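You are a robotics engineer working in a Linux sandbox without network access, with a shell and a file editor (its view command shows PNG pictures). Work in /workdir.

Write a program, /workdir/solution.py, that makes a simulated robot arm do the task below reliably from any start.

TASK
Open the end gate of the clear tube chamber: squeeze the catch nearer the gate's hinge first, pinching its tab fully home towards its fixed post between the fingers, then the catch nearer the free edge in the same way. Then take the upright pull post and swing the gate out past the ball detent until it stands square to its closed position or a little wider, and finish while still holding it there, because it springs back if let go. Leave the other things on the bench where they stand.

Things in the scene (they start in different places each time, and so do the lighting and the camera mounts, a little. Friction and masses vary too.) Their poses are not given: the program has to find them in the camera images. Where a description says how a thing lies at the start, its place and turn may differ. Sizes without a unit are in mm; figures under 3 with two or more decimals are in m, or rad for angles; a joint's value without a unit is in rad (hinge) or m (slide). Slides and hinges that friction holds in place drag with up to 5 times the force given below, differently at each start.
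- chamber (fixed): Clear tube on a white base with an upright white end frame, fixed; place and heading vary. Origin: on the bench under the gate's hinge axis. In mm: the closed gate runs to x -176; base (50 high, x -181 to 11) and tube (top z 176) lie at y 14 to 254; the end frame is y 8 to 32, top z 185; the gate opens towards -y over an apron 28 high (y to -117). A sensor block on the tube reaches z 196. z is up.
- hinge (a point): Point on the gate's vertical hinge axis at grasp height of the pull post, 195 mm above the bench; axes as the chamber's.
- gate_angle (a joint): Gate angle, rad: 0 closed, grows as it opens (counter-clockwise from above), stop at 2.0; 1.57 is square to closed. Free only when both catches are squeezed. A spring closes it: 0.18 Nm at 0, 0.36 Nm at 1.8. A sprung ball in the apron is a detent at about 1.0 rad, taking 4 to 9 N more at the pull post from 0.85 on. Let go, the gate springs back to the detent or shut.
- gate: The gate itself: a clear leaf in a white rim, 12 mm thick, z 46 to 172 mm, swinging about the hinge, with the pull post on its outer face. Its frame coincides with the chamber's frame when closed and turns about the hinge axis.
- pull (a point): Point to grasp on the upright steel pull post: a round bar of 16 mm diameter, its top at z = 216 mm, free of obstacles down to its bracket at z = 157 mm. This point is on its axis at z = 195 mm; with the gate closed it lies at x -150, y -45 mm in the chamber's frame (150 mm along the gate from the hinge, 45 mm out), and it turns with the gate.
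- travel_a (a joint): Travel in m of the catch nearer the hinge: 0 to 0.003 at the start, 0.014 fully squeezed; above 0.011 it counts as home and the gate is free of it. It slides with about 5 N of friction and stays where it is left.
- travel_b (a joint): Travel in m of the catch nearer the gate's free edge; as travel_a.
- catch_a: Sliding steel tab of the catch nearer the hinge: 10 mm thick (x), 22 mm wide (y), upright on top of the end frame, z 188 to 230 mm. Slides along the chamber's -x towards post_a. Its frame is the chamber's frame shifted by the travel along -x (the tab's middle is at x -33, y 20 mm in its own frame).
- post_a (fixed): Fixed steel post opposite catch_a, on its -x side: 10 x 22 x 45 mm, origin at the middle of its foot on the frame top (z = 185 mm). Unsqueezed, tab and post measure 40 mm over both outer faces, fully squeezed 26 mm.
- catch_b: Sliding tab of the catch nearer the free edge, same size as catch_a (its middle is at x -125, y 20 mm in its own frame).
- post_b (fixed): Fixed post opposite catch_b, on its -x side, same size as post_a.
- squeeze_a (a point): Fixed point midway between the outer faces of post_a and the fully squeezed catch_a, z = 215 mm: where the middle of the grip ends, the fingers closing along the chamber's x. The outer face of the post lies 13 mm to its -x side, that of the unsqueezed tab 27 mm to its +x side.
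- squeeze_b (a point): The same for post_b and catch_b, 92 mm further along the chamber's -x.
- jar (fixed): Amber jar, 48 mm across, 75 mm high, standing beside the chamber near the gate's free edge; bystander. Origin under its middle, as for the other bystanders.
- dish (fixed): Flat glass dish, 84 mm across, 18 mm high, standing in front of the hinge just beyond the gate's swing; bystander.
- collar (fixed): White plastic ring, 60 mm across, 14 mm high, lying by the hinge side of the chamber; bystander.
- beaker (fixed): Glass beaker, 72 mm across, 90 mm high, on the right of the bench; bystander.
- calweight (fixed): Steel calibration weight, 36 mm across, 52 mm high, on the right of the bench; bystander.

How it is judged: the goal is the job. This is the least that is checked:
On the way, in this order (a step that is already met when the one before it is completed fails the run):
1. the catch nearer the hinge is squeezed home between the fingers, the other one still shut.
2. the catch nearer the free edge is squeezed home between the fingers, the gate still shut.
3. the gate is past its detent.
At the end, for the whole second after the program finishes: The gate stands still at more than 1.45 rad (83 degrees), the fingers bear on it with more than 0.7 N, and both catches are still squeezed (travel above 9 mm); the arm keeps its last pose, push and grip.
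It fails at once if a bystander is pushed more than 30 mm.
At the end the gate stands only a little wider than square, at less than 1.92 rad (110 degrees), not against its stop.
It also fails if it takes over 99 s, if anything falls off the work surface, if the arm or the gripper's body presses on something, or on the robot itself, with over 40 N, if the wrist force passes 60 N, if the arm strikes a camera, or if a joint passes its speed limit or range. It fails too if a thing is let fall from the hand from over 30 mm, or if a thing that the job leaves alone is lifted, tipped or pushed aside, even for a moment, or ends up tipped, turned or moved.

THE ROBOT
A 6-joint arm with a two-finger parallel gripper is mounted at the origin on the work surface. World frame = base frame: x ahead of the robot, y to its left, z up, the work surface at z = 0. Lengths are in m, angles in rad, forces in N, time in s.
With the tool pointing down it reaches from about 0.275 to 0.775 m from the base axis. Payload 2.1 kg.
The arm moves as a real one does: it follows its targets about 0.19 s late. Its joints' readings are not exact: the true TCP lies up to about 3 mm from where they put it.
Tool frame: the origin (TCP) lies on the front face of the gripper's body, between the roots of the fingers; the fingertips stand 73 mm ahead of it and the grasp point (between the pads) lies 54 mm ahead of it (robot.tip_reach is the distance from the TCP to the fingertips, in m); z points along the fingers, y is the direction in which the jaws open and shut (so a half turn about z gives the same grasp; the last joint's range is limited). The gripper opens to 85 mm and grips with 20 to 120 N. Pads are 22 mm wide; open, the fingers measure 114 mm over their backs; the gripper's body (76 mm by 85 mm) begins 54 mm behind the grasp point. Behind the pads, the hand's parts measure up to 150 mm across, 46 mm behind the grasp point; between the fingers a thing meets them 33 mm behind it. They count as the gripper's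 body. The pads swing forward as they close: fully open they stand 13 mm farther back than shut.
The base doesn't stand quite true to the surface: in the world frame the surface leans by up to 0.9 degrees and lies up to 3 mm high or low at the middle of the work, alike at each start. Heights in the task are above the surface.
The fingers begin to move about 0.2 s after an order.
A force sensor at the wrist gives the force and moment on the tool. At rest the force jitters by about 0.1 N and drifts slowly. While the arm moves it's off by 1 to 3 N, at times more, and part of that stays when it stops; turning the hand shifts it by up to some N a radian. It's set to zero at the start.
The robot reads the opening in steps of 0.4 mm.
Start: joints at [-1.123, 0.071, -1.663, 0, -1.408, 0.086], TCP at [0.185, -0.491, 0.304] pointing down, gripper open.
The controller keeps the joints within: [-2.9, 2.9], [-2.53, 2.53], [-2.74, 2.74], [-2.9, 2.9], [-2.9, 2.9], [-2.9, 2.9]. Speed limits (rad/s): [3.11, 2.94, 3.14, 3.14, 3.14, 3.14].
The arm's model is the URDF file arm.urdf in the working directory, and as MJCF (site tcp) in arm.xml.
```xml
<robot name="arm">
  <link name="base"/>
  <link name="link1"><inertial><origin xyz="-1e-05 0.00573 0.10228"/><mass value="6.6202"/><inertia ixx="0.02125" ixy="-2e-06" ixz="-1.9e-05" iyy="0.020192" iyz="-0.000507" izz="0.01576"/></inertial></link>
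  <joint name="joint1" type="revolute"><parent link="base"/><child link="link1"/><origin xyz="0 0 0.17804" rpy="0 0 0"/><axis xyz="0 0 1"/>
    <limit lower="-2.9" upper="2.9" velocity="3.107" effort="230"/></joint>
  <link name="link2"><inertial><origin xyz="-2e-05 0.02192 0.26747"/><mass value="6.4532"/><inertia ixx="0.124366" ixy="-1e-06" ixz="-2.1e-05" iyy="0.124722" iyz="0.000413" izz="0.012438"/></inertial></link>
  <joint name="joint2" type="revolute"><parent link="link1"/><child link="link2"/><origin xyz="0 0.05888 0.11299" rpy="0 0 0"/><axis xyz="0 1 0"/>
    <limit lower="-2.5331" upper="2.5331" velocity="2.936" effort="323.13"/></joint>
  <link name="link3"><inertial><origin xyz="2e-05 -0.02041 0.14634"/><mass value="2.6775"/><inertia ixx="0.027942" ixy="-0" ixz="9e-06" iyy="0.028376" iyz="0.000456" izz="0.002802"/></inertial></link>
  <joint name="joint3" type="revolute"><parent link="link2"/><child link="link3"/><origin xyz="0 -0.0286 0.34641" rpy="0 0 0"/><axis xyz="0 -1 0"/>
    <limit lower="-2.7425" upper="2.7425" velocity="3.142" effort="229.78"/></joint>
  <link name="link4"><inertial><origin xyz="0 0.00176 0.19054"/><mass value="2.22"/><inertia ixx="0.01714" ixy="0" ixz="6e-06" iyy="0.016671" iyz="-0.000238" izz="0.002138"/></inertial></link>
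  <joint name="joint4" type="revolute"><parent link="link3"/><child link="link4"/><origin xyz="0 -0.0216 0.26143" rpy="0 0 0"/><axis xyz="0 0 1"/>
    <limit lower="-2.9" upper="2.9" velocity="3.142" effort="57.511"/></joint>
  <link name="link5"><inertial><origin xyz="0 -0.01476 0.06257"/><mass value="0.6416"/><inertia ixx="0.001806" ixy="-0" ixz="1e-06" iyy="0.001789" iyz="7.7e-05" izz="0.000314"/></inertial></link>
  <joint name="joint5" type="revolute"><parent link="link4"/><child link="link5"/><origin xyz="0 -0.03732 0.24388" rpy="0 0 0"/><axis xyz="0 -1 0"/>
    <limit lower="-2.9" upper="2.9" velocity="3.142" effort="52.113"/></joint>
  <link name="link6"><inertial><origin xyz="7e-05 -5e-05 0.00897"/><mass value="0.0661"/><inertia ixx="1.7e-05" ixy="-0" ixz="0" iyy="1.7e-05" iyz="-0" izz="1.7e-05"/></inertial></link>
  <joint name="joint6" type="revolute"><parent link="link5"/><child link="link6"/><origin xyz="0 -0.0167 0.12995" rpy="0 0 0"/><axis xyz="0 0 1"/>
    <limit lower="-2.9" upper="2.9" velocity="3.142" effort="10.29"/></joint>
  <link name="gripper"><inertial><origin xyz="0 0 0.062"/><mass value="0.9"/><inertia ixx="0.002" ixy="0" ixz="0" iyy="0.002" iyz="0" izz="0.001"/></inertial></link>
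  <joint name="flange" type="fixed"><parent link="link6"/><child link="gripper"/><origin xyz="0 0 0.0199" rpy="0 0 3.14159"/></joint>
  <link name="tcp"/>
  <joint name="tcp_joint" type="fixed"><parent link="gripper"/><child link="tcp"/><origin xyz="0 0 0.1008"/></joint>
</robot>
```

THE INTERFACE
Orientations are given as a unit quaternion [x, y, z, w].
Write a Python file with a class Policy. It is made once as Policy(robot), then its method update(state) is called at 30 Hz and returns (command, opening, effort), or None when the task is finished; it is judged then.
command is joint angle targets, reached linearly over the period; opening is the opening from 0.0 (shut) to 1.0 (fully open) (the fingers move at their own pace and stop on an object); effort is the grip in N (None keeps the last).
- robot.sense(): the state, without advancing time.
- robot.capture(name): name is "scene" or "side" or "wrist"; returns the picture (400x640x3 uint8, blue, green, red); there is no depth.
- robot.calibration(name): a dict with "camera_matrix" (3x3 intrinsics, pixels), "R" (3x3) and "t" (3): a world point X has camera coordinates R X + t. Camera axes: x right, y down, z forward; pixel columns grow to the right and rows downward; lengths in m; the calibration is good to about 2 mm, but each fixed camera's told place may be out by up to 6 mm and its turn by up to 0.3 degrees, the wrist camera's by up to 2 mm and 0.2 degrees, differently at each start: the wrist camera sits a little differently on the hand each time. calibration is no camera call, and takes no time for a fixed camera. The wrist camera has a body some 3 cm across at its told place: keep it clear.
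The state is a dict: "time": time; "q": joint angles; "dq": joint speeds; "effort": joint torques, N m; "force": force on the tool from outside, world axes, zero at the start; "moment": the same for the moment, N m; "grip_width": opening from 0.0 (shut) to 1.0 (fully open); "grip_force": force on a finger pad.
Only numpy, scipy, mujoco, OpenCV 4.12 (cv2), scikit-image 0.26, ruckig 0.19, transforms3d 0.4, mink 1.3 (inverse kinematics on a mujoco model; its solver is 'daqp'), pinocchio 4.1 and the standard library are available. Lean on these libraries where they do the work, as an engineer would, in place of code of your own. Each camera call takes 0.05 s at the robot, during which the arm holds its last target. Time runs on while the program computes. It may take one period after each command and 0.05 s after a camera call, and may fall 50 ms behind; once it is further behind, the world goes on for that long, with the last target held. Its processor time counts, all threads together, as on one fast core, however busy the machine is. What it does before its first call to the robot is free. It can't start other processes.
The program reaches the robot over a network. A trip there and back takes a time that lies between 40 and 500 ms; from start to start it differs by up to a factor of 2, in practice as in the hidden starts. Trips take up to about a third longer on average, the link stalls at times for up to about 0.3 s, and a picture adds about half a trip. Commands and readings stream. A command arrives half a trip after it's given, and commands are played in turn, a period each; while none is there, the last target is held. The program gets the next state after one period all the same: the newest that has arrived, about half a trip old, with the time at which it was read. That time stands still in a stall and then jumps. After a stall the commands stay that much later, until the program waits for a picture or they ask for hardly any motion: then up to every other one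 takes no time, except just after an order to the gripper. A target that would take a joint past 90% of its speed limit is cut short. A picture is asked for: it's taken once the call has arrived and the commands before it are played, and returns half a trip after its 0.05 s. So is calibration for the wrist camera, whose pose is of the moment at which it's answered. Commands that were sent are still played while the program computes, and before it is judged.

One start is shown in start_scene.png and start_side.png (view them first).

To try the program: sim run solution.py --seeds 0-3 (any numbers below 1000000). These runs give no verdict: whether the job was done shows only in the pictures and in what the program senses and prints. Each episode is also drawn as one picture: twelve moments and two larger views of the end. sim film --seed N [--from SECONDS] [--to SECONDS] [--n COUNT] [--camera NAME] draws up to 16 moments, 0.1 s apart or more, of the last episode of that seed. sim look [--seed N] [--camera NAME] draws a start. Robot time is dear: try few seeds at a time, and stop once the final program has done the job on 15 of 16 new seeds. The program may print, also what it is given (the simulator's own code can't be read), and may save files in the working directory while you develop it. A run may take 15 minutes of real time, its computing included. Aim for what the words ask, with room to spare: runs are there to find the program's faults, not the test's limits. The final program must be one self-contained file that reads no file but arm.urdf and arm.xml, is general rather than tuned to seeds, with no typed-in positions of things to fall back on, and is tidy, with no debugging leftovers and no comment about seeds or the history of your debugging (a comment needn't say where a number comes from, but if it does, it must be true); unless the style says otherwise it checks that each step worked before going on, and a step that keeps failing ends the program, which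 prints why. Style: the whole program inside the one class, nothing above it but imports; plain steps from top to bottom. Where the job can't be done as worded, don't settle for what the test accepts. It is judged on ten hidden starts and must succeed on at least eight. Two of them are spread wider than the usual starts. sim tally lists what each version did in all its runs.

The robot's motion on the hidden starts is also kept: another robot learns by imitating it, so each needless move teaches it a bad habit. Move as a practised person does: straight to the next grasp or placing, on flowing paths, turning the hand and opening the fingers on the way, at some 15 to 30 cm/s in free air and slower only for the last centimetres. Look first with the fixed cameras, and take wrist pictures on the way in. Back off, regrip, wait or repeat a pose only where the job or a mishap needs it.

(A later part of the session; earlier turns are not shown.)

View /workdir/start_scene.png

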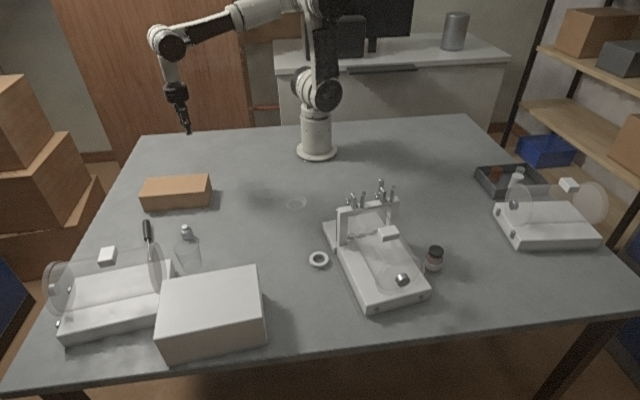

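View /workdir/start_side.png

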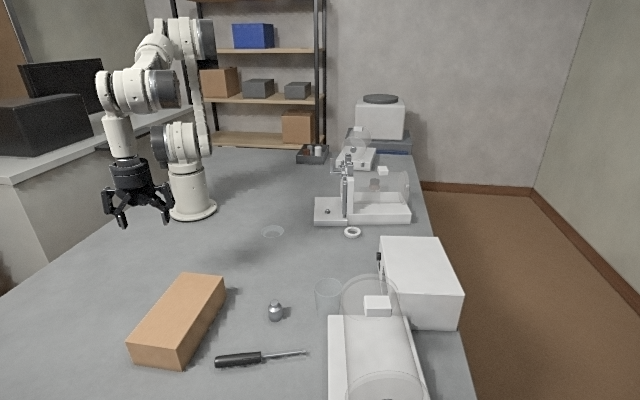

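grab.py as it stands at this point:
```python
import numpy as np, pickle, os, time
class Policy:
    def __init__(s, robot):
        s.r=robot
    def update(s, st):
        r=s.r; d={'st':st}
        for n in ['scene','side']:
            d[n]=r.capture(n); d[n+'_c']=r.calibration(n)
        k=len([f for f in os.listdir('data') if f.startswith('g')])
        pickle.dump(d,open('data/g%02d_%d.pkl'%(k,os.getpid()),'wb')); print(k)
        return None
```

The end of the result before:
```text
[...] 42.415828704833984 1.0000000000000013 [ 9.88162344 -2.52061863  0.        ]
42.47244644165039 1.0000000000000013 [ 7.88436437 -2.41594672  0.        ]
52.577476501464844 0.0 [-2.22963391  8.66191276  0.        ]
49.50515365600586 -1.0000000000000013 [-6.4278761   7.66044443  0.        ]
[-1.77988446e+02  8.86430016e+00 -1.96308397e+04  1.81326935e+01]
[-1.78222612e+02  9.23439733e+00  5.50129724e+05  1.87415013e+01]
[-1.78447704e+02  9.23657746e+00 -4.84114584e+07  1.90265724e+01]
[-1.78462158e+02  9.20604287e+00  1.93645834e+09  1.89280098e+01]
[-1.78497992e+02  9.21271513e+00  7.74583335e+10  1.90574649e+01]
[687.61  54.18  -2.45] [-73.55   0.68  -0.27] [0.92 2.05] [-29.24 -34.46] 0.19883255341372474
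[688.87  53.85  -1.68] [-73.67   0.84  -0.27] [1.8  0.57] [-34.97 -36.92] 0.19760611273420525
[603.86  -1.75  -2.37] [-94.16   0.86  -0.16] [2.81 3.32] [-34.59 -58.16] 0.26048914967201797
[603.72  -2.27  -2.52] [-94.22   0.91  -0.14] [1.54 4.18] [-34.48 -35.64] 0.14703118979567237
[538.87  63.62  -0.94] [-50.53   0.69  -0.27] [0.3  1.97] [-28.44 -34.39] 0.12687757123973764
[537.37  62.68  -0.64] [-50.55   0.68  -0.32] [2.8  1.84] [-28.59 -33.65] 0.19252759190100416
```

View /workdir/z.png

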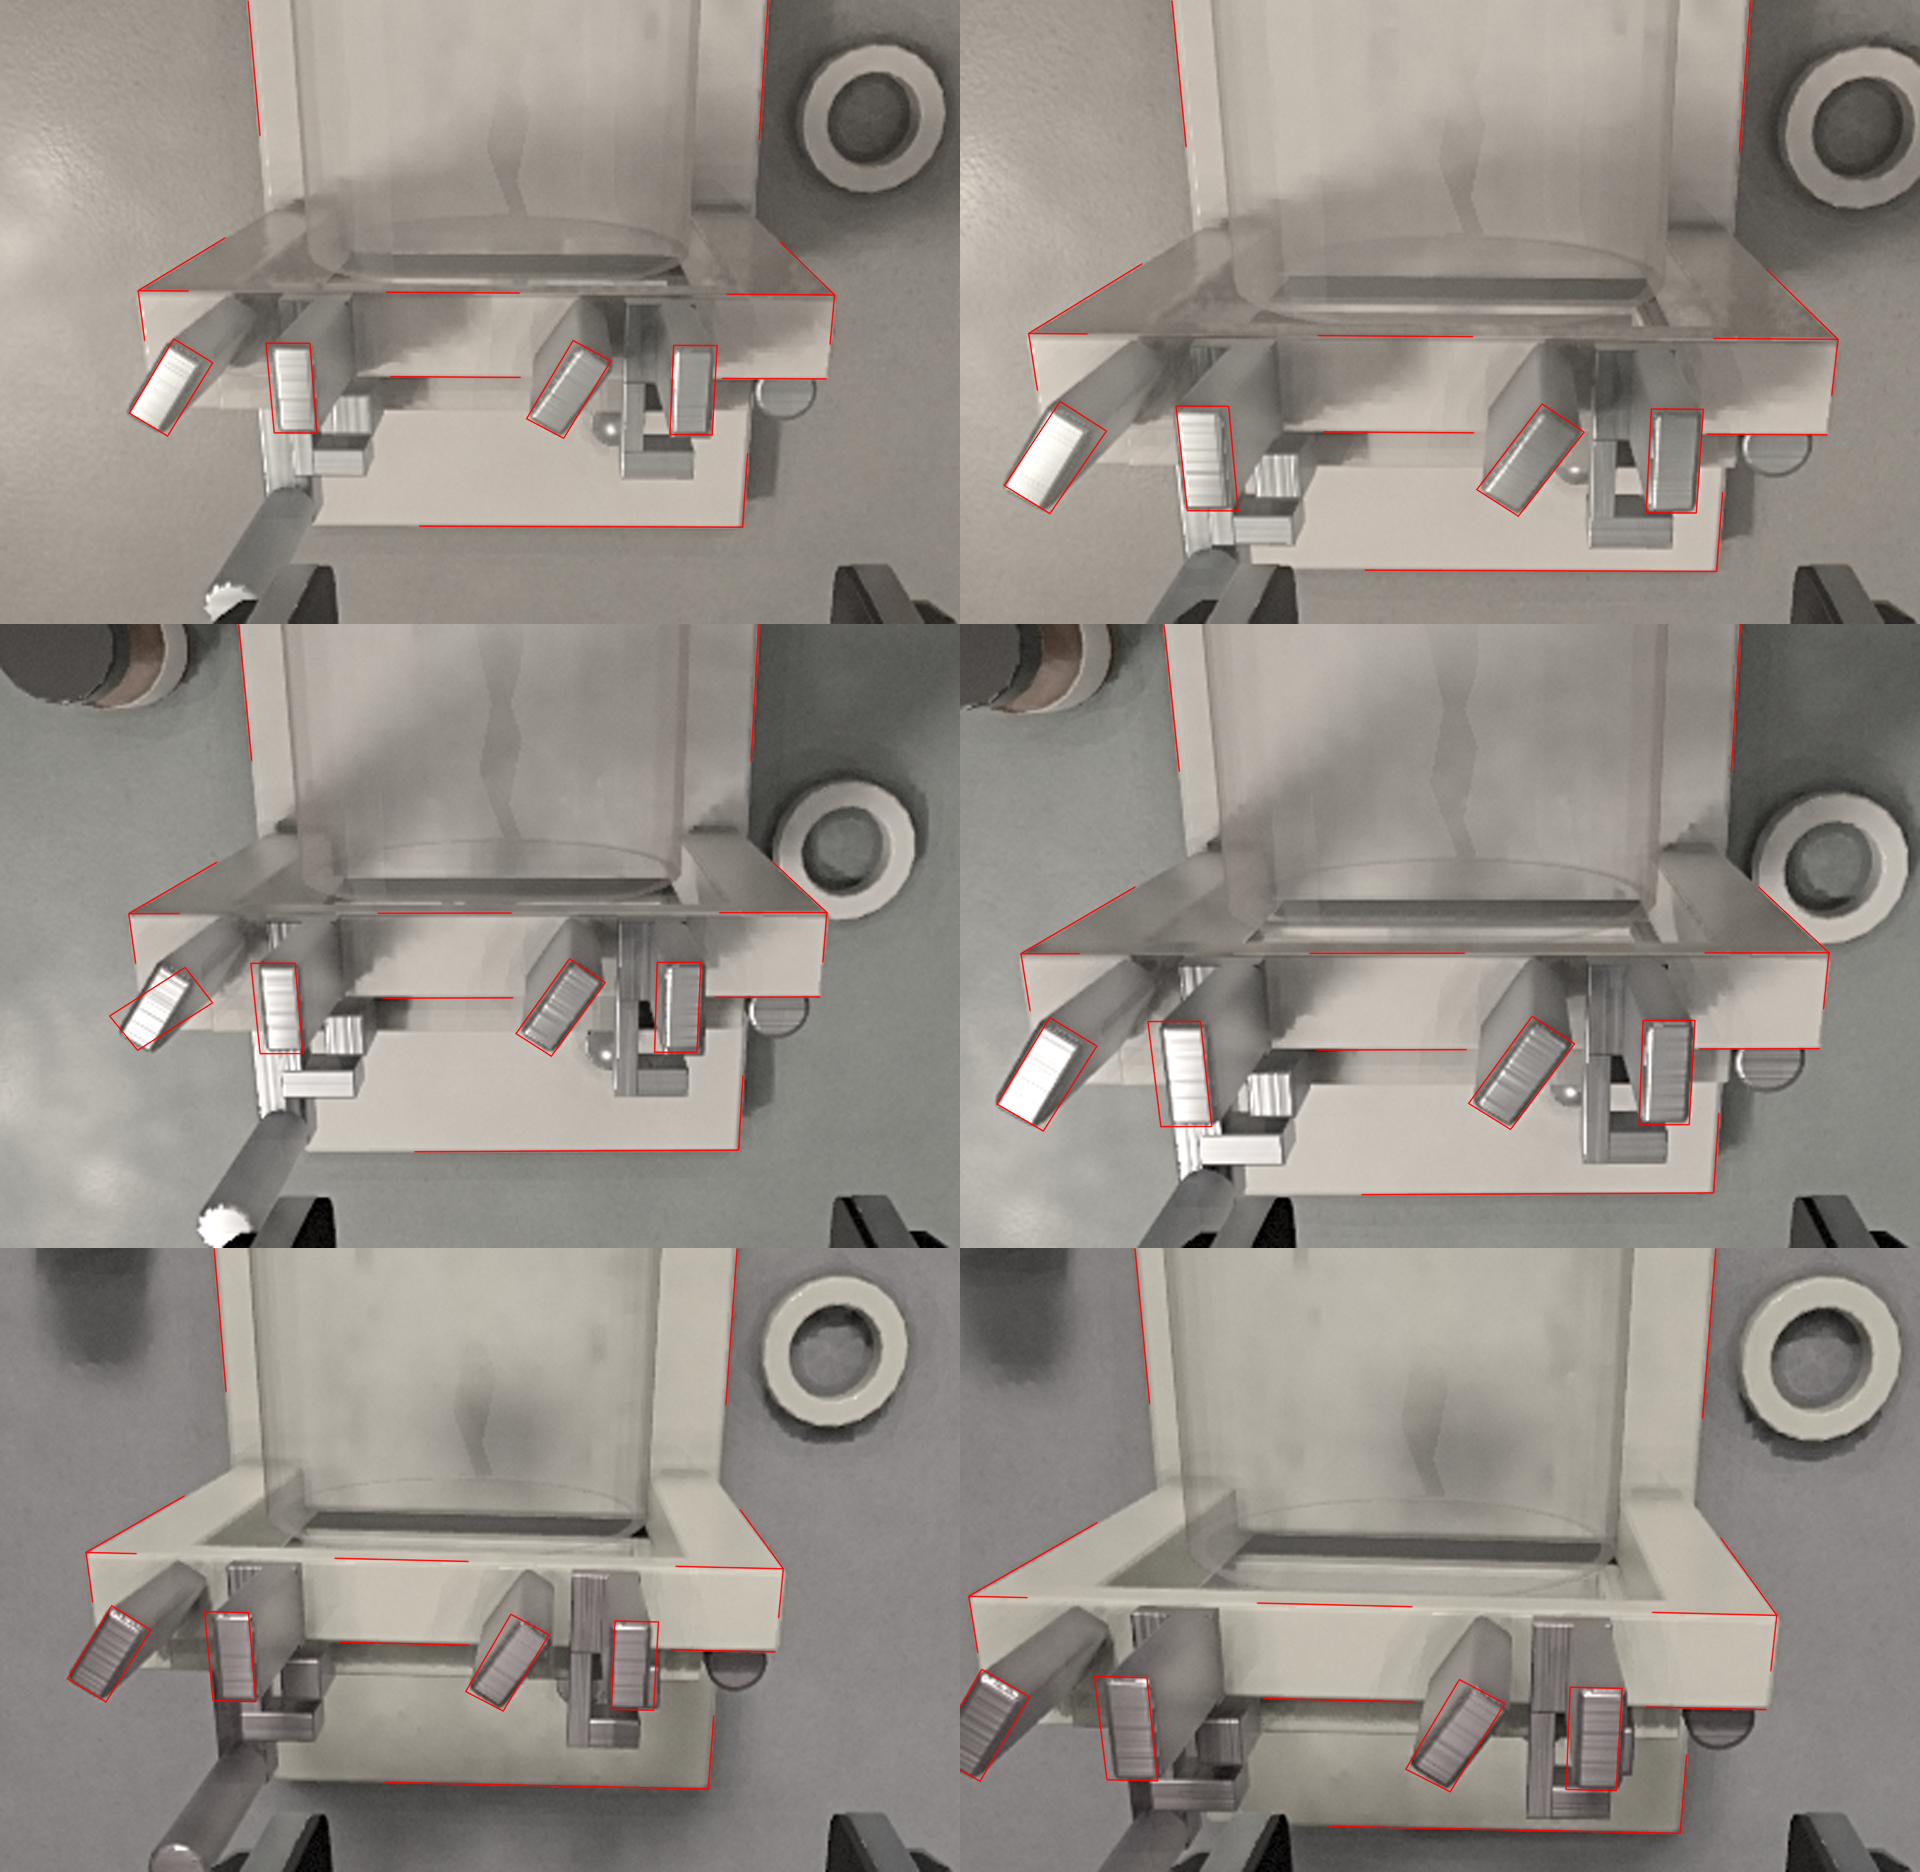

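```bash
cd /workdir; cat > solution.py <<'E'
import cv2
import mink
import mujoco
import numpy as np
from scipy.interpolate import BPoly
from scipy.optimize import least_squares
from scipy.spatial.transform import Rotation


class Policy:
    """Squeezes the chamber's two catches, then swings its gate open and holds it there.

    Lengths are in m and angles in rad, except in tables marked mm. Poses are 4x4 matrices.
    The hand's pose is that of the grasp point between the pads.
    """

    RATE = 30
    STROKE = 0.085
    GRASP_AHEAD = 0.054
    # The tool's axes in the chamber's frame: fingers down, jaws along x, camera over the tube.
    HAND_AXES = np.array([[0, 1, 0], [1, 0, 0], [0, 0, -1]])

    # White top faces (x0, x1, y0, y1, z in mm): base, apron, end frame, sensor block.
    TOPS = [(-181, 11, 32, 254, 50), (-189, 19, -117, 0, 28),
            (-179, 9, 8, 32, 185), (-110, -60, 133, 167, 196)]
    # Edges that the wrist camera sees from above the first catch (from, to in mm; pieces).
    EDGES = [((-179, 18, 185), (-179, 32, 185), 2), ((9, 10, 185), (9, 32, 185), 3),
             ((-179, 32, 185), (-179, 32, 110), 3), ((9, 32, 185), (9, 32, 110), 3),
             ((-112, 8, 185), (-76, 8, 185), 3), ((-20, 8, 185), (9, 8, 185), 2),
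             ((-112, 32, 185), (-76, 32, 185), 3), ((-20, 32, 185), (9, 32, 185), 2),
             ((-179, 32, 185), (-165, 32, 185), 1),
             ((-181, 60, 50), (-181, 150, 50), 4), ((11, 60, 50), (11, 150, 50), 4),
             ((-130, -117, 28), (19, -117, 28), 5), ((19, -117, 28), (19, -80, 28), 2)]

    POST_X = {"hinge-side": -0.063, "free-edge": -0.155}
    POST_HALF = np.array([0.005, 0.011])
    POST_TOP = 0.230
    HOME_FACE = 0.021       # from a post's middle to the outer face of its squeezed tab
    CATCH_Y, CATCH_Z = 0.020, 0.216
    LOOK = np.array([-0.056, 0.020, 0.295])
    PULL = np.array([-0.150, -0.045, 0.195])
    PULL_WIDTH = 0.016
    GATE_OPEN = 1.66
    CATCH_GAP = 0.075

    def __init__(self, robot):
        cv2.setNumThreads(1)
        self.robot = robot
        self.arm = mink.Configuration(mujoco.MjModel.from_xml_path("arm.xml"))
        self.task = mink.FrameTask("tcp", "site", position_cost=1.0, orientation_cost=0.3)
        self.gap, self.grip = self.STROKE, 40.0
        self.commands = self.steps()

    def update(self, state):
        self.state = state
        try:
            return next(self.commands, None)
        except RuntimeError as reason:
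            print("Stopped:", reason)
            return None

    # ---------------------------------------------------------------- the job

    def steps(self):
        self.q = np.array(self.state["q"])
        self.hand = self.hand_at(self.q)

        self.find_chamber()
        yield from self.fly_over_catch()
        yield from self.look_closely()

        # The posts may stand turned, so the pinch is planned on their measured outline.
        post_reach = self.POST_HALF @ np.abs([np.cos(self.post_turn), np.sin(self.post_turn)])
        home_width = post_reach + self.HOME_FACE
        first, second = (np.array([x - post_reach + home_width / 2, self.CATCH_Y, self.CATCH_Z])
                         for x in self.POST_X.values())

        yield from self.move([first + [0, 0, 0.05], first], 0.9)
        yield from self.pinch("hinge-side catch", home_width)

        yield from self.release()
        lift = np.array([0, 0, 0.052])
        yield from self.move([first + lift, first + lift, second + lift, second + lift, second], 1.5)
        yield from self.pinch("free-edge catch", home_width)

        yield from self.release()
        yield from self.move([self.PULL + [0, 0.015, 0.028], self.PULL + [0, 0, 0.02], self.PULL], 0.9)
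        yield from self.pinch("pull post", self.PULL_WIDTH)

        yield from self.swing_gate()
        print("The gate is open and held.")

    def find_chamber(self):
        """Finds the chamber anywhere within reach, with both fixed cameras."""
        for _ in range(3):
            views = [self.view(name) for name in ("scene", "side")]
            score, place, heading = self.match_tops(
                views, self.TOPS, np.array([0.5, 0, 0]), 0.45, 0.007, np.radians(np.arange(-180, 1, 5)), 3)
            if score > 95:
                _, place, heading = self.match_tops(
                    views, self.TOPS, place, 0.03, 0.003, heading + np.radians(np.arange(-6, 7)), 3)
                self.chamber = self.pose(place, [0, 0, heading])
                return
        raise RuntimeError("the fixed cameras do not show the chamber")

    def fly_over_catch(self):
        """One sweep that rises early, turning the hand and setting the jaws on the way."""
        start = self.to_chamber(self.hand)[:3, 3]
        rise = np.r_[start[:2] + 0.3 * (self.LOOK - start)[:2], self.LOOK[2] + 0.02]
        self.gap = self.CATCH_GAP
        yield from self.move([rise, self.LOOK + [0, 0, 0.04], self.LOOK],
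                             0.6 + np.linalg.norm(self.LOOK - start) / 0.3, cruise=True)

    def look_closely(self):
        """Refines the chamber's pose, and measures the posts' turn, with the wrist camera."""
        yield from self.hold(0.2)
        for _ in range(3):
            image, camera = self.view("wrist")
            heading = np.arctan2(self.chamber[1, 0], self.chamber[0, 0])
            _, place, heading = self.match_tops(
                [(cv2.GaussianBlur(image, (0, 0), 1.5), camera)], self.TOPS[:3], self.chamber[:3, 3],
                0.026, 0.002, heading + np.radians(np.arange(-6, 7)), 1)
            chamber, share = self.fit_edges(image, camera, self.pose(place, [0, 0, heading]))
            if share > 0.6:
                self.chamber = chamber
                self.post_turn = self.fit_post_turn(image, camera)
                return
            yield from self.hold(0.2)
        raise RuntimeError("the wrist picture does not match the chamber")

    def pinch(self, name, width):
        self.gap = 0.0
        yield from self.hold(2.0)
        print(name, width, self.state["grip_width"] * self.STROKE)

    def release(self):
        self.gap = self.CATCH_GAP
        yield from self.hold(0.5)

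    def swing_gate(self):
        closed = self.to_chamber(self.hand)
        for s in self.progress(2.4):
            yield self.command(self.chamber @ self.pose([0, 0, 0], [0, 0, s * self.GATE_OPEN]) @ closed)
        yield from self.hold(1.0)

    # ---------------------------------------------------------------- motion

    def move(self, points, duration, cruise=False):
        """Follows the Bezier curve from the hand through control points in the chamber's frame."""
        start = self.to_chamber(self.hand)
        curve = BPoly(np.array([start[:3, 3], *points])[:, None], [0, 1])
        turn = Rotation.from_matrix(self.HAND_AXES @ start[:3, :3].T).as_rotvec()
        for s in self.progress(duration):
            hand = self.pose(curve(s), s * turn)
            hand[:3, :3] = hand[:3, :3] @ start[:3, :3]
            yield self.command(self.chamber @ hand)

    def progress(self, duration):
        t = np.linspace(0, 1, round(duration * self.RATE) + 1)[1:]
        return t ** 3 * (10 - 15 * t + 6 * t ** 2)

    def hold(self, duration):
        for _ in range(round(duration * self.RATE)):
            yield self.command(self.hand)

    def command(self, hand):
        """The command that puts the hand at a world pose, with the present gap and grip."""
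        self.arm.update(self.q)
        self.task.set_target(mink.SE3.from_matrix(hand @ self.pose([0, 0, -self.GRASP_AHEAD])))
        for _ in range(3):
            self.arm.integrate_inplace(mink.solve_ik(self.arm, [self.task], 1.0, "daqp", 1e-6), 1.0)
        self.q, self.hand = self.arm.q.copy(), hand
        return self.q, self.gap / self.STROKE, self.grip

    def hand_at(self, q):
        self.arm.update(np.array(q))
        tcp = self.arm.get_transform_frame_to_world("tcp", "site").as_matrix()
        return tcp @ self.pose([0, 0, self.GRASP_AHEAD])

    def to_chamber(self, pose):
        return np.linalg.solve(self.chamber, pose)

    @staticmethod
    def pose(place, turn=(0, 0, 0)):
        pose = np.eye(4)
        pose[:3, :3], pose[:3, 3] = Rotation.from_rotvec(turn).as_matrix(), place
        return pose

    # ---------------------------------------------------------------- vision

    def view(self, name):
        """A picture as log brightness, which evens out the lighting, and its 3x4 projection."""
        picture = self.robot.capture(name).astype(np.float32)
        told = self.robot.calibration(name)
        image = np.log(cv2.GaussianBlur(picture, (0, 0), 0.8) + 8)
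        return image, np.array(told["camera_matrix"]) @ np.c_[told["R"], told["t"]]

    def match_tops(self, views, tops, centre, half, cell, headings, slack):
        """Tries all places on a grid and all headings; returns the best (score, place, heading).

        Each picture is warped onto the plane of each top face, where that face is a bright
        rectangle. The views may disagree by `slack` cells.
        """
        n = int(2 * half / cell) + 1
        greys = [(cv2.cvtColor(image, cv2.COLOR_BGR2GRAY), camera) for image, camera in views]
        matches = []
        for heading in headings:
            grid = self.pose(centre, [0, 0, heading]) @ self.pose([-half, -half, 0])
            total = 0
            for grey, camera in greys:
                score = 0
                for top in np.array(tops) / 1000:
                    i0, i1, j0, j1 = (round(side / cell) for side in top[:4])
                    w, h = i1 - i0, j1 - j0
                    plane = [[cell, 0, (i0 - 1) * cell], [0, cell, (j0 - 1) * cell], [0, 0, top[4]], [0, 0, 1]]
                    flat = cv2.warpPerspective(grey, camera @ grid @ plane, (n + w + 2, n + h + 2),
                                               flags=cv2.INTER_LINEAR | cv2.WARP_INVERSE_MAP,
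                                               borderMode=cv2.BORDER_REPLICATE)
                    dx, dy = flat[1:-1, 2:] - flat[1:-1, :-2], flat[2:, 1:-1] - flat[:-2, 1:-1]
                    size = np.abs(dx) + np.abs(dy) + 0.06
                    dx = cv2.boxFilter(dx / size, -1, (1, h + 1), anchor=(0, 0)) * (1000 * h * cell) ** 0.5
                    dy = cv2.boxFilter(dy / size, -1, (w + 1, 1), anchor=(0, 0)) * (1000 * w * cell) ** 0.5
                    score += dx[:n, :n] - dx[:n, w:] + dy[:n, :n] - dy[h:, :n]
                total += cv2.GaussianBlur(cv2.dilate(score, np.ones((slack, slack))), (3, 3), 0)
            _, best, _, (i, j) = cv2.minMaxLoc(total)
            matches.append((best, (grid @ [i * cell, j * cell, 0, 1])[:3], heading))
        return max(matches, key=lambda match: match[0])

    def fit_edges(self, image, camera, guess):
        """Fits the chamber's full pose to a picture; also returns the share of edges that agree."""
        chains = [np.linspace(a, b, pieces + 1) / 1000 for a, b, pieces in self.EDGES]
        edges = np.concatenate([np.stack([chain[:-1], chain[1:]], 1) for chain in chains])
        pivot = np.array([-0.085, 0.020, 0.185])
        spread = np.array([0.01, 0.01, 0.005, 0.012, 0.012, 0.1])

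        def moved(x):
            return guess @ self.pose(pivot + x[:3], x[3:]) @ self.pose(-pivot)

        def misses(x):
            return ((self.project(camera @ moved(x), edges).mean(1) - found) * normals).sum(1)

        x = np.zeros(6)
        for reach in (7, 4, 2):
            ends = self.project(camera @ moved(x), edges)
            offsets, normals, contrast = self.scan_across(image, ends, reach)
            best = (contrast * np.exp(-0.5 * (offsets / reach) ** 2)).argmax(1)
            found = ends.mean(1) + normals * offsets[best, None]
            weight = contrast[np.arange(len(best)), best]
            weight /= weight + 0.05
            x = least_squares(lambda x: np.r_[weight * misses(x), 0.5 * x / spread], x,
                              loss="cauchy", f_scale=reach / 4, x_scale=spread, max_nfev=10).x
        return moved(x), np.mean((np.abs(misses(x)) < 1) & (weight > 0.3))

    def fit_post_turn(self, image, camera):
        """The turn about z at which the outlines of the posts' tops best match the picture."""
        corners = np.c_[self.POST_HALF * [[-1, -1], [1, -1], [1, 1], [-1, 1]], np.zeros(4)]
        sides = np.stack([corners, np.roll(corners, -1, 0)], 1)
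        turns = np.radians(np.arange(-60, 61, 2))
        ends = [self.project(camera @ self.chamber @ self.pose([x, self.CATCH_Y, self.POST_TOP], [0, 0, turn]), sides)
                for turn in turns for x in self.POST_X.values()]
        contrast = self.scan_across(image, np.concatenate(ends), 3)[2].max(1)
        return turns[np.sqrt(contrast).reshape(len(turns), -1).sum(1).argmax()]

    @staticmethod
    def scan_across(image, ends, reach):
        """Contrast along each image segment, shifted sideways by up to `reach` pixels."""
        along = ends[:, 1] - ends[:, 0]
        normals = along[:, ::-1] * [1, -1] / np.linalg.norm(along, axis=1, keepdims=True)
        offsets = np.arange(-reach - 0.5, reach + 0.6, 0.25)
        line = ends[:, :1] + along[:, None] * np.linspace(0.15, 0.85, 8)[:, None]
        points = line[:, :, None] + normals[:, None, None] * offsets[:, None]
        samples = cv2.remap(image, points.reshape(len(ends), -1, 2).astype(np.float32), None,
                            cv2.INTER_LINEAR, borderMode=cv2.BORDER_REPLICATE)
        profile = samples.reshape(len(ends), 8, -1, 3).mean(1)
        return offsets[2:-2], normals, np.linalg.norm(profile[:, 4:] - profile[:, :-4], axis=2)

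    @staticmethod
    def project(camera, points):
        pixels = points @ camera[:, :3].T + camera[:, 3]
        return pixels[..., :2] / pixels[..., 2:]
E
cat > mkdev.sh <<'E'
sed 's/^class Policy:/class Base:/' solution.py > dev.py
cat >> dev.py <<'X'

import pickle, os, time
class Policy(Base):
    def __init__(s, robot):
        super().__init__(robot); s.L=[]; s.pics=[]; s.info=[]
    def view(s,name):
        v=super().view(name); s.pics.append((name,v,getattr(s,'chamber',None))); return v
    def fit_edges(s,*a):
        r=super().fit_edges(*a); print('share %.2f'%r[1]); return r
    def update(s,st):
        c=super().update(st)
        s.L.append((st,s.hand,s.hand_at(st['q']),s.gap,s.grip))
        if c is None:
            fn='data/r_%d_%d.pkl'%(time.time(),os.getpid())
            pickle.dump(dict(L=s.L,pics=s.pics,ch=s.chamber,turn=getattr(s,'post_turn',0)),open(fn,'wb'))
            print(fn,'turn',np.degrees(getattr(s,'post_turn',0)).round(),s.chamber[:3,3].round(3),np.degrees(np.arctan2(s.chamber[1,0],s.chamber[0,0])).round())
        return c
X
E
cat > t.py <<'E'
import pickle,glob,cv2,numpy as np,time
from solution import Policy
np.set_printoptions(suppress=True,linewidth=200,precision=2)
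p=Policy(None)
for f in sorted(glob.glob('data/h_*')):
  d=pickle.load(open(f,'rb'))
  for im,st,c,q in d['w']:
    class R:
        capture=lambda s,n:im
        calibration=lambda s,n:c
    p.robot=R();p.chamber=p.pose(d['k'][2],[0,0,d['k'][1]]);p.hold=lambda t:iter(());t=time.process_time()
    list(p.look_closely());print(time.process_time()-t,(p.chamber@[-.055,.02,.215,1])*1e3,np.degrees(p.chamber[:2,2]),np.degrees(p.post_turn))
E
python t.py
cat > show.py <<'E'
import pickle,sys,numpy as np
np.set_printoptions(suppress=True,linewidth=200,precision=1,floatmode='fixed')
d=pickle.load(open(sys.argv[1],'rb'));C=np.linalg.inv(d['ch']);t0=float(sys.argv[2]);k=int(sys.argv[3])
for st,h,m,g,f in d['L'][::k]:
    if st['time']>t0:
        a=(C@h)[:3,3]*1e3;b=(C@m)[:3,3]*1e3;F=m[:3,:3].T@st['force']
        print('%.2f'%st['time'],a,b,'F(jaw,pad,up)',F[[1,0,2]]*[1,1,-1],'g%.0f w%.1f gf%.0f'%(g*1e3,st['grip_width']*85,st['grip_force']))
E
sh mkdev.sh; sim run dev.py --seeds 0
```

```text
0.04466886099999989 [ 690.33  112.    212.43 1000.  ] [-0.35 -0.8 ] -34.0
0.03730665600000016 [ 690.05  111.97  212.83 1000.  ] [-0.3  -0.72] -34.0
0.03477497800000018 [ 626.11   51.81  211.99 1000.  ] [-0.12 -0.86] -34.0
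0.031663661000000065 [ 625.94   51.4   212.11 1000.  ] [-0.14 -0.87] -34.0
0.034396020000000194 [ 517.59  116.8   213.23 1000.  ] [-0.09 -0.88] -36.0
0.03255946800000009 [ 517.4   116.69  213.42 1000.  ] [-0.13 -0.82] -34.0
seed 0: ran (19.1 s, 0.18 s of it while the program computed)
  peaks (forces smoothed over 0.04 s; joint_speed as a share of its limit): {'wrist_N': 25.64, 'joint_speed': 0.5}
  printed:
    share 1.00
    hinge-side catch 0.03129630980095342 0.02918466042154567
    free-edge catch 0.03129630980095342 0.02954496487119438
    pull post 0.016 0.015132786885245903
    The gate is open and held.
    data/r_1799222806_4591.pkl turn -34.0 [ 0.603  0.001 -0.004] -94.0
seed 0 drawn, picture: /workdir/pics/film_16_0.png
1 run
```

```bash
cd /workdir; python show.py data/r_1799222806_4591.pkl 4.5 3
```

View /workdir/pics/film_16_0.png

```text
4.57 [-57.9  19.7 236.2] [-61.1  16.7 282.7] F(jaw,pad,up) [ 0.8 -2.1 -0.0] g75 w74.9 gf0
4.67 [-57.7  20.0 223.5] [-59.7  17.9 269.4] F(jaw,pad,up) [ 2.3 -2.4 -0.2] g75 w74.9 gf0
4.76 [-57.6  20.0 217.2] [-58.7  18.8 255.0] F(jaw,pad,up) [ 2.0 -2.9  0.5] g75 w74.9 gf0
4.86 [-57.6  20.0 216.0] [-58.0  19.3 239.6] F(jaw,pad,up) [ 1.9 -1.9 -0.4] g75 w74.9 gf0
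4.96 [-57.6  20.0 216.0] [-57.7  19.5 227.4] F(jaw,pad,up) [ 1.2 -2.4 -0.0] g0 w74.9 gf0
5.06 [-57.6  20.0 216.0] [-57.6  19.6 220.5] F(jaw,pad,up) [ 1.6 -2.6 -0.7] g0 w74.9 gf0
5.17 [-57.6  20.0 216.0] [-57.7  20.0 217.8] F(jaw,pad,up) [ 1.8 -2.9 -0.4] g0 w74.9 gf0
5.26 [-57.6  20.0 216.0] [-57.8  20.1 217.1] F(jaw,pad,up) [ 1.4 -2.6  0.2] g0 w68.1 gf0
5.37 [-57.6  20.0 216.0] [-57.7  20.2 216.7] F(jaw,pad,up) [ 3.5 -3.1  5.5] g0 w52.6 gf4
5.47 [-57.6  20.0 216.0] [-56.2  20.5 216.9] F(jaw,pad,up) [10.0 -2.9  8.7] g0 w37.1 gf4
5.57 [-57.6  20.0 216.0] [-58.8  20.5 217.4] F(jaw,pad,up) [-4.8 -4.2 11.1] g0 w29.2 gf42
5.67 [-57.6  20.0 216.0] [-58.9  20.5 217.4] F(jaw,pad,up) [-4.3 -3.6 10.7] g0 w29.2 gf42
5.76 [-57.6  20.0 216.0] [-58.8  20.5 217.4] F(jaw,pad,up) [-4.3 -3.5 10.5] g0 w29.2 gf42
5.87 [-57.6  20.0 216.0] [-58.9  20.5 217.4] F(jaw,pad,up) [-4.3 -3.6 10.7] g0 w29.2 gf42
5.97 [-57.6  20.0 216.0] [-58.8  20.5 217.4] F(jaw,pad,up) [-4.2 -3.6 10.7] g0 w29.2 gf42
6.06 [-57.6  20.0 216.0] [-58.9  20.5 217.4] F(jaw,pad,up) [-4.3 -3.6 10.6] g0 w29.2 gf42
6.15 [-57.6  20.0 216.0] [-58.8  20.5 217.4] F(jaw,pad,up) [-4.2 -3.5 10.5] g0 w29.2 gf42
6.26 [-57.6  20.0 216.0] [-58.9  20.5 217.4] F(jaw,pad,up) [-4.3 -3.6 10.6] g0 w29.2 gf42
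6.37 [-57.6  20.0 216.0] [-58.8  20.5 217.4] F(jaw,pad,up) [-4.2 -3.6 10.6] g0 w29.2 gf42
6.46 [-57.6  20.0 216.0] [-58.9  20.5 217.4] F(jaw,pad,up) [-4.2 -3.6 10.5] g0 w29.2 gf42
6.56 [-57.6  20.0 216.0] [-58.8  20.5 217.4] F(jaw,pad,up) [-4.2 -3.6 10.5] g0 w29.2 gf42
6.66 [-57.6  20.0 216.0] [-58.8  20.5 217.4] F(jaw,pad,up) [-4.3 -3.6 10.6] g0 w29.2 gf42
6.77 [-57.6  20.0 216.0] [-58.8  20.5 217.4] F(jaw,pad,up) [-4.2 -3.6 10.6] g0 w29.2 gf42
6.86 [-57.6  20.0 216.0] [-58.9  20.5 217.4] F(jaw,pad,up) [-4.2 -3.7 10.6] g0 w29.2 gf42
6.97 [-57.6  20.0 216.0] [-58.8  20.5 217.4] F(jaw,pad,up) [-4.2 -3.7 10.6] g75 w29.2 gf42
7.06 [-57.6  20.0 216.0] [-58.9  20.5 217.4] F(jaw,pad,up) [-4.3 -3.6 10.6] g75 w29.2 gf42
7.17 [-57.6  20.0 216.0] [-58.8  20.5 217.4] F(jaw,pad,up) [-4.3 -3.6 10.6] g75 w29.2 gf42
7.26 [-57.6  20.0 216.0] [-58.2  20.3 216.9] F(jaw,pad,up) [ 1.3 -2.6 -0.1] g75 w36.4 gf0
7.37 [-57.6  20.0 216.0] [-58.0  19.9 216.0] F(jaw,pad,up) [ 1.2 -2.5  0.1] g75 w52.2 gf0
7.46 [-57.6  20.0 216.7] [-57.8  19.9 215.9] F(jaw,pad,up) [ 1.2 -2.6  0.1] g75 w65.6 gf0
7.57 [-57.7  20.0 220.8] [-57.8  20.0 215.9] F(jaw,pad,up) [ 1.3 -2.5  0.0] g75 w74.9 gf0
7.67 [-57.8  20.0 229.4] [-57.7  20.0 215.9] F(jaw,pad,up) [ 1.2 -2.5 -0.1] g75 w74.9 gf0
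7.77 [-59.0  20.0 240.8] [-57.6  19.5 216.3] F(jaw,pad,up) [ 1.1 -2.8 -0.4] g75 w74.9 gf0
7.85 [-63.7  20.0 252.0] [-57.6  19.4 219.3] F(jaw,pad,up) [ 1.0 -2.2 -0.3] g75 w74.9 gf0
7.96 [-74.8  20.0 260.1] [-57.8  19.7 228.2] F(jaw,pad,up) [ 0.9 -2.8 -0.4] g75 w74.9 gf0
8.06 [-93.0  20.0 264.2] [-58.9  20.2 239.1] F(jaw,pad,up) [ 1.2 -2.6 -0.5] g75 w74.9 gf0
8.15 [-114.3   20.0  264.2] [-63.3  20.5 248.9] F(jaw,pad,up) [ 2.5 -3.5  0.0] g75 w74.9 gf0
8.25 [-132.5   20.0  260.1] [-73.6  20.6 257.8] F(jaw,pad,up) [ 2.5 -2.2  0.3] g75 w74.9 gf0
8.37 [-143.6   20.0  252.0] [-93.1  20.7 263.2] F(jaw,pad,up) [ 3.0 -3.2  0.4] g75 w74.9 gf0
8.47 [-148.3   20.0  240.8] [-112.5   20.5  262.7] F(jaw,pad,up) [ 1.5 -3.6  0.4] g75 w74.9 gf0
8.55 [-149.5   20.0  229.4] [-126.7   19.8  259.3] F(jaw,pad,up) [ 1.4 -2.3  0.1] g75 w74.9 gf0
8.66 [-149.6   20.0  220.8] [-139.7   20.0  251.5] F(jaw,pad,up) [ 2.3 -2.4 -0.4] g75 w74.9 gf0
8.77 [-149.6   20.0  216.7] [-145.9   20.2  241.3] F(jaw,pad,up) [ 0.8 -1.3  0.0] g75 w74.9 gf0
8.87 [-149.6   20.0  216.0] [-147.8   20.0  231.1] F(jaw,pad,up) [ 1.1 -3.1 -0.9] g75 w74.9 gf0
8.96 [-149.6   20.0  216.0] [-148.4   19.9  223.7] F(jaw,pad,up) [ 1.9 -2.9 -0.3] g0 w74.9 gf0
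9.06 [-149.6   20.0  216.0] [-148.8   20.0  219.1] F(jaw,pad,up) [ 1.5 -3.1 -0.0] g0 w74.9 gf0
9.17 [-149.6   20.0  216.0] [-149.1   20.1  217.4] F(jaw,pad,up) [ 1.3 -2.5 -0.0] g0 w74.9 gf0
9.27 [-149.6   20.0  216.0] [-149.4   20.2  216.8] F(jaw,pad,up) [ 1.2 -2.4  0.2] g0 w67.0 gf0
9.36 [-149.6   20.0  216.0] [-149.5   20.1  216.5] F(jaw,pad,up) [ 1.1 -2.6  0.2] g0 w53.7 gf0
9.45 [-149.6   20.0  216.0] [-148.4   20.5  216.8] F(jaw,pad,up) [ 9.3 -2.5  8.0] g0 w39.6 gf4
9.56 [-149.6   20.0  216.0] [-150.9   20.5  217.2] F(jaw,pad,up) [-2.2 -3.5  6.5] g0 w29.5 gf43
9.67 [-149.6   20.0  216.0] [-150.9   20.5  217.2] F(jaw,pad,up) [-2.6 -3.1  7.7] g0 w29.5 gf43
9.75 [-149.6   20.0  216.0] [-150.9   20.5  217.2] F(jaw,pad,up) [-2.6 -3.1  7.8] g0 w29.5 gf43
9.86 [-149.6   20.0  216.0] [-150.9   20.5  217.2] F(jaw,pad,up) [-2.6 -3.1  7.7] g0 w29.5 gf43
9.97 [-149.6   20.0  216.0] [-150.9   20.5  217.2] F(jaw,pad,up) [-2.6 -3.1  7.6] g0 w29.5 gf43
10.05 [-149.6   20.0  216.0] [-150.9   20.5  217.2] F(jaw,pad,up) [-2.6 -3.0  7.7] g0 w29.5 gf43
10.17 [-149.6   20.0  216.0] [-150.9   20.5  217.2] F(jaw,pad,up) [-2.6 -3.1  7.8] g0 w29.5 gf43
10.26 [-149.6   20.0  216.0] [-150.9   20.5  217.2] F(jaw,pad,up) [-2.7 -3.1  7.8] g0 w29.5 gf43
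10.36 [-149.6   20.0  216.0] [-150.9   20.5  217.2] F(jaw,pad,up) [-2.6 -3.0  7.8] g0 w29.5 gf43
10.46 [-149.6   20.0  216.0] [-150.9   20.5  217.2] F(jaw,pad,up) [-2.6 -3.0  7.8] g0 w29.5 gf43
10.56 [-149.6   20.0  216.0] [-150.9   20.5  217.2] F(jaw,pad,up) [-2.7 -3.1  7.8] g0 w29.5 gf43
10.67 [-149.6   20.0  216.0] [-150.9   20.5  217.2] F(jaw,pad,up) [-2.7 -3.0  7.8] g0 w29.5 gf43
10.76 [-149.6   20.0  216.0] [-150.9   20.5  217.2] F(jaw,pad,up) [-2.5 -3.0  7.7] g0 w29.5 gf43
10.86 [-149.6   20.0  216.0] [-150.9   20.5  217.2] F(jaw,pad,up) [-2.6 -2.9  7.8] g0 w29.5 gf43
10.97 [-149.6   20.0  216.0] [-150.9   20.5  217.2] F(jaw,pad,up) [-2.7 -3.0  7.8] g75 w29.5 gf43
11.07 [-149.6   20.0  216.0] [-150.9   20.5  217.2] F(jaw,pad,up) [-2.7 -3.0  7.7] g75 w29.5 gf43
11.15 [-149.6   20.0  216.0] [-150.9   20.5  217.2] F(jaw,pad,up) [-2.6 -3.0  7.7] g75 w29.5 gf43
11.27 [-149.6   20.0  216.0] [-150.4   20.4  216.9] F(jaw,pad,up) [ 1.3 -2.7  0.6] g75 w36.8 gf0
11.36 [-149.6   20.0  216.0] [-150.2   20.1  216.0] F(jaw,pad,up) [ 1.4 -2.8  0.0] g75 w50.1 gf0
11.46 [-149.7   18.3  216.2] [-150.1   20.0  215.9] F(jaw,pad,up) [ 1.3 -2.5  0.0] g75 w64.9 gf0
11.56 [-149.7    9.1  217.3] [-149.9   20.0  215.9] F(jaw,pad,up) [ 1.3 -2.7  0.1] g75 w74.9 gf0
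11.67 [-149.8   -7.0  218.5] [-149.7   19.7  215.5] F(jaw,pad,up) [ 1.4 -2.4  0.4] g75 w74.9 gf0
11.77 [-149.9  -24.2  217.4] [-148.9   16.5  214.6] F(jaw,pad,up) [ 1.8 -2.1  0.1] g75 w74.9 gf0
11.87 [-150.0  -36.7  212.9] [-148.7    7.9  215.2] F(jaw,pad,up) [ 1.7 -2.9  0.0] g75 w74.9 gf0
11.96 [-150.0  -42.8  206.0] [-149.1   -4.4  216.6] F(jaw,pad,up) [ 1.5 -1.2 -0.2] g75 w74.9 gf0
12.06 [-150.0  -44.7  199.4] [-149.5  -19.1  216.9] F(jaw,pad,up) [ 0.5 -2.8 -0.4] g75 w74.9 gf0
12.16 [-150.0  -45.0  195.7] [-149.8  -31.2  214.3] F(jaw,pad,up) [ 1.1 -2.7 -0.4] g75 w74.9 gf0
12.27 [-150.0  -45.0  195.0] [-149.9  -39.3  208.3] F(jaw,pad,up) [ 0.7 -3.2  0.0] g75 w74.9 gf0
12.36 [-150.0  -45.0  195.0] [-149.8  -42.6  202.4] F(jaw,pad,up) [ 0.5 -2.3 -0.5] g0 w74.9 gf0
12.46 [-150.0  -45.0  195.0] [-149.7  -44.1  197.8] F(jaw,pad,up) [ 0.8 -3.1  0.2] g0 w74.9 gf0
12.55 [-150.0  -45.0  195.0] [-149.8  -44.5  196.1] F(jaw,pad,up) [ 0.9 -2.6  0.3] g0 w74.9 gf0
12.67 [-150.0  -45.0  195.0] [-149.8  -44.7  195.3] F(jaw,pad,up) [ 1.3 -2.7  0.0] g0 w68.1 gf0
12.76 [-150.0  -45.0  195.0] [-149.9  -44.8  195.0] F(jaw,pad,up) [ 1.1 -2.6  0.3] g0 w54.8 gf0
12.86 [-150.0  -45.0  195.0] [-149.9  -44.9  194.8] F(jaw,pad,up) [ 1.1 -2.5  0.1] g0 w39.6 gf0
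12.97 [-150.0  -45.0  195.0] [-149.9  -45.0  194.7] F(jaw,pad,up) [ 1.2 -2.4  0.2] g0 w23.1 gf0
13.06 [-150.0  -45.0  195.0] [-151.5  -45.1  194.9] F(jaw,pad,up) [-5.9 -3.6 -2.9] g0 w15.1 gf43
13.17 [-150.0  -45.0  195.0] [-151.5  -45.1  194.9] F(jaw,pad,up) [-5.3 -3.0 -0.3] g0 w15.1 gf43
13.26 [-150.0  -45.0  195.0] [-151.5  -45.1  194.9] F(jaw,pad,up) [-5.2 -2.9 -0.3] g0 w15.1 gf43
13.36 [-150.0  -45.0  195.0] [-151.5  -45.1  194.9] F(jaw,pad,up) [-5.3 -3.0 -0.3] g0 w15.1 gf43
13.46 [-150.0  -45.0  195.0] [-151.5  -45.1  194.9] F(jaw,pad,up) [-5.2 -3.0 -0.3] g0 w15.1 gf43
13.57 [-150.0  -45.0  195.0] [-151.5  -45.1  194.9] F(jaw,pad,up) [-5.2 -3.0 -0.3] g0 w15.1 gf43
13.66 [-150.0  -45.0  195.0] [-151.5  -45.1  194.9] F(jaw,pad,up) [-5.1 -2.8 -0.2] g0 w15.1 gf43
13.77 [-150.0  -45.0  195.0] [-151.5  -45.1  194.9] F(jaw,pad,up) [-5.2 -3.0 -0.2] g0 w15.1 gf43
13.87 [-150.0  -45.0  195.0] [-151.5  -45.1  194.9] F(jaw,pad,up) [-5.2 -3.0 -0.2] g0 w15.1 gf43
13.96 [-150.0  -45.0  195.0] [-151.5  -45.1  194.9] F(jaw,pad,up) [-5.2 -3.1 -0.1] g0 w15.1 gf43
14.05 [-150.0  -45.0  195.0] [-151.5  -45.1  194.9] F(jaw,pad,up) [-5.2 -3.0 -0.3] g0 w15.1 gf43
14.16 [-150.0  -45.0  195.0] [-151.5  -45.1  194.9] F(jaw,pad,up) [-5.2 -2.9 -0.3] g0 w15.1 gf43
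14.26 [-150.0  -45.0  195.0] [-151.5  -45.1  194.9] F(jaw,pad,up) [-5.1 -3.0 -0.3] g0 w15.1 gf43
14.36 [-149.9  -45.2  195.0] [-151.5  -45.1  194.9] F(jaw,pad,up) [-5.1 -3.0 -0.3] g0 w15.1 gf43
14.46 [-149.6  -46.3  195.0] [-151.5  -45.1  194.9] F(jaw,pad,up) [-5.1 -2.9 -0.3] g0 w15.1 gf43
14.56 [-148.7  -49.0  195.0] [-151.5  -45.1  194.9] F(jaw,pad,up) [-5.1 -2.9 -0.2] g0 w15.1 gf43
14.66 [-147.1  -53.8  195.0] [-151.4  -45.4  194.9] F(jaw,pad,up) [-6.1 -3.4  1.3] g0 w15.1 gf43
14.76 [-144.3  -60.8  195.0] [-151.1  -46.4  194.9] F(jaw,pad,up) [-6.1 -3.2  2.5] g0 w15.1 gf43
14.87 [-140.1  -70.0  195.0] [-150.2  -49.1  194.9] F(jaw,pad,up) [-5.9 -3.5  2.3] g0 w15.1 gf43
14.96 [-134.0  -81.1  195.0] [-148.8  -53.1  194.9] F(jaw,pad,up) [-6.3 -3.7  4.2] g0 w15.1 gf43
15.07 [-125.6  -93.5  195.0] [-146.0  -60.2  194.9] F(jaw,pad,up) [-7.5 -3.8  4.6] g0 w15.1 gf43
15.16 [-114.8 -106.6  195.0] [-142.4  -68.1  194.9] F(jaw,pad,up) [-5.1 -3.7  3.1] g0 w15.1 gf43
15.27 [-101.4 -119.4  195.0] [-136.2  -79.5  195.0] F(jaw,pad,up) [-4.5 -2.9  2.4] g0 w15.1 gf43
15.36 [ -85.6 -131.1  195.0] [-129.0  -90.5  195.0] F(jaw,pad,up) [-4.7 -3.2  1.5] g0 w15.1 gf43
15.47 [ -68.0 -141.1  195.0] [-117.8 -104.3  195.0] F(jaw,pad,up) [-7.2 -4.2  1.3] g0 w15.1 gf43
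15.57 [ -49.3 -148.6  195.0] [-104.9 -116.9  195.1] F(jaw,pad,up) [-6.9 -4.4  0.8] g0 w15.1 gf43
15.67 [ -30.3 -153.6  195.0] [ -89.7 -128.7  195.1] F(jaw,pad,up) [-7.5 -3.4 -0.2] g0 w15.1 gf43
15.76 [ -11.9 -156.2  195.0] [ -74.3 -137.9  195.2] F(jaw,pad,up) [-9.9 -4.5  1.2] g0 w15.1 gf43
15.87 [   5.1 -156.5  195.0] [ -55.3 -146.3  195.2] F(jaw,pad,up) [-12.1   3.3  -1.9] g0 w15.1 gf43
15.96 [  20.0 -155.3  195.0] [ -38.1 -151.5  195.2] F(jaw,pad,up) [-10.3  -3.6   0.8] g0 w15.1 gf43
16.06 [  32.5 -153.2  195.0] [ -19.2 -154.9  195.2] F(jaw,pad,up) [-8.8 -5.8  4.2] g0 w15.1 gf43
16.16 [  42.3 -150.8  195.0] [  -1.9 -156.0  195.2] F(jaw,pad,up) [-9.2 -5.6  3.6] g0 w15.1 gf43
16.25 [  49.5 -148.6  195.0] [  12.4 -155.4  195.2] F(jaw,pad,up) [-4.1 -4.9 -0.1] g0 w15.1 gf43
16.36 [  54.3 -146.9  195.0] [  26.7 -153.6  195.2] F(jaw,pad,up) [ 0.3 -3.7 -0.5] g0 w15.1 gf43
16.40 [  57.0 -145.9  195.0] [  31.5 -152.7  195.2] F(jaw,pad,up) [-1.0 -3.5  1.2] g0 w15.1 gf43
16.56 [  58.0 -145.5  195.0] [  45.3 -149.2  195.2] F(jaw,pad,up) [ 1.6 -2.2  1.1] g0 w15.1 gf43
16.66 [  58.2 -145.4  195.0] [  50.1 -147.6  195.2] F(jaw,pad,up) [ 3.0 -1.3  0.9] g0 w15.1 gf43
16.77 [  58.2 -145.4  195.0] [  53.6 -146.4  195.2] F(jaw,pad,up) [ 3.4 -1.4  0.2] g0 w15.1 gf43
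16.87 [  58.2 -145.4  195.0] [  55.7 -145.6  195.2] F(jaw,pad,up) [ 4.3 -1.5  0.4] g0 w15.1 gf43
16.96 [  58.2 -145.4  195.0] [  56.6 -145.2  195.2] F(jaw,pad,up) [ 4.1 -1.7  0.0] g0 w15.1 gf43
17.06 [  58.2 -145.4  195.0] [  57.0 -145.1  195.2] F(jaw,pad,up) [ 4.3 -1.6 -0.0] g0 w15.1 gf43
17.16 [  58.2 -145.4  195.0] [  57.2 -145.0  195.2] F(jaw,pad,up) [ 4.2 -1.4 -0.2] g0 w15.1 gf43
17.27 [  58.2 -145.4  195.0] [  57.2 -145.0  195.2] F(jaw,pad,up) [ 4.2 -1.5 -0.4] g0 w15.1 gf43
17.37 [  58.2 -145.4  195.0] [  57.2 -145.0  195.2] F(jaw,pad,up) [ 4.2 -1.5 -0.5] g0 w15.1 gf43
17.47 [  58.2 -145.4  195.0] [  57.2 -145.0  195.2] F(jaw,pad,up) [ 4.3 -1.6 -0.4] g0 w15.1 gf43
17.56 [  58.2 -145.4  195.0] [  57.2 -145.0  195.2] F(jaw,pad,up) [ 4.2 -1.6 -0.5] g0 w15.1 gf43
17.67 [  58.2 -145.4  195.0] [  57.2 -145.0  195.2] F(jaw,pad,up) [ 4.2 -1.6 -0.4] g0 w15.1 gf43
```

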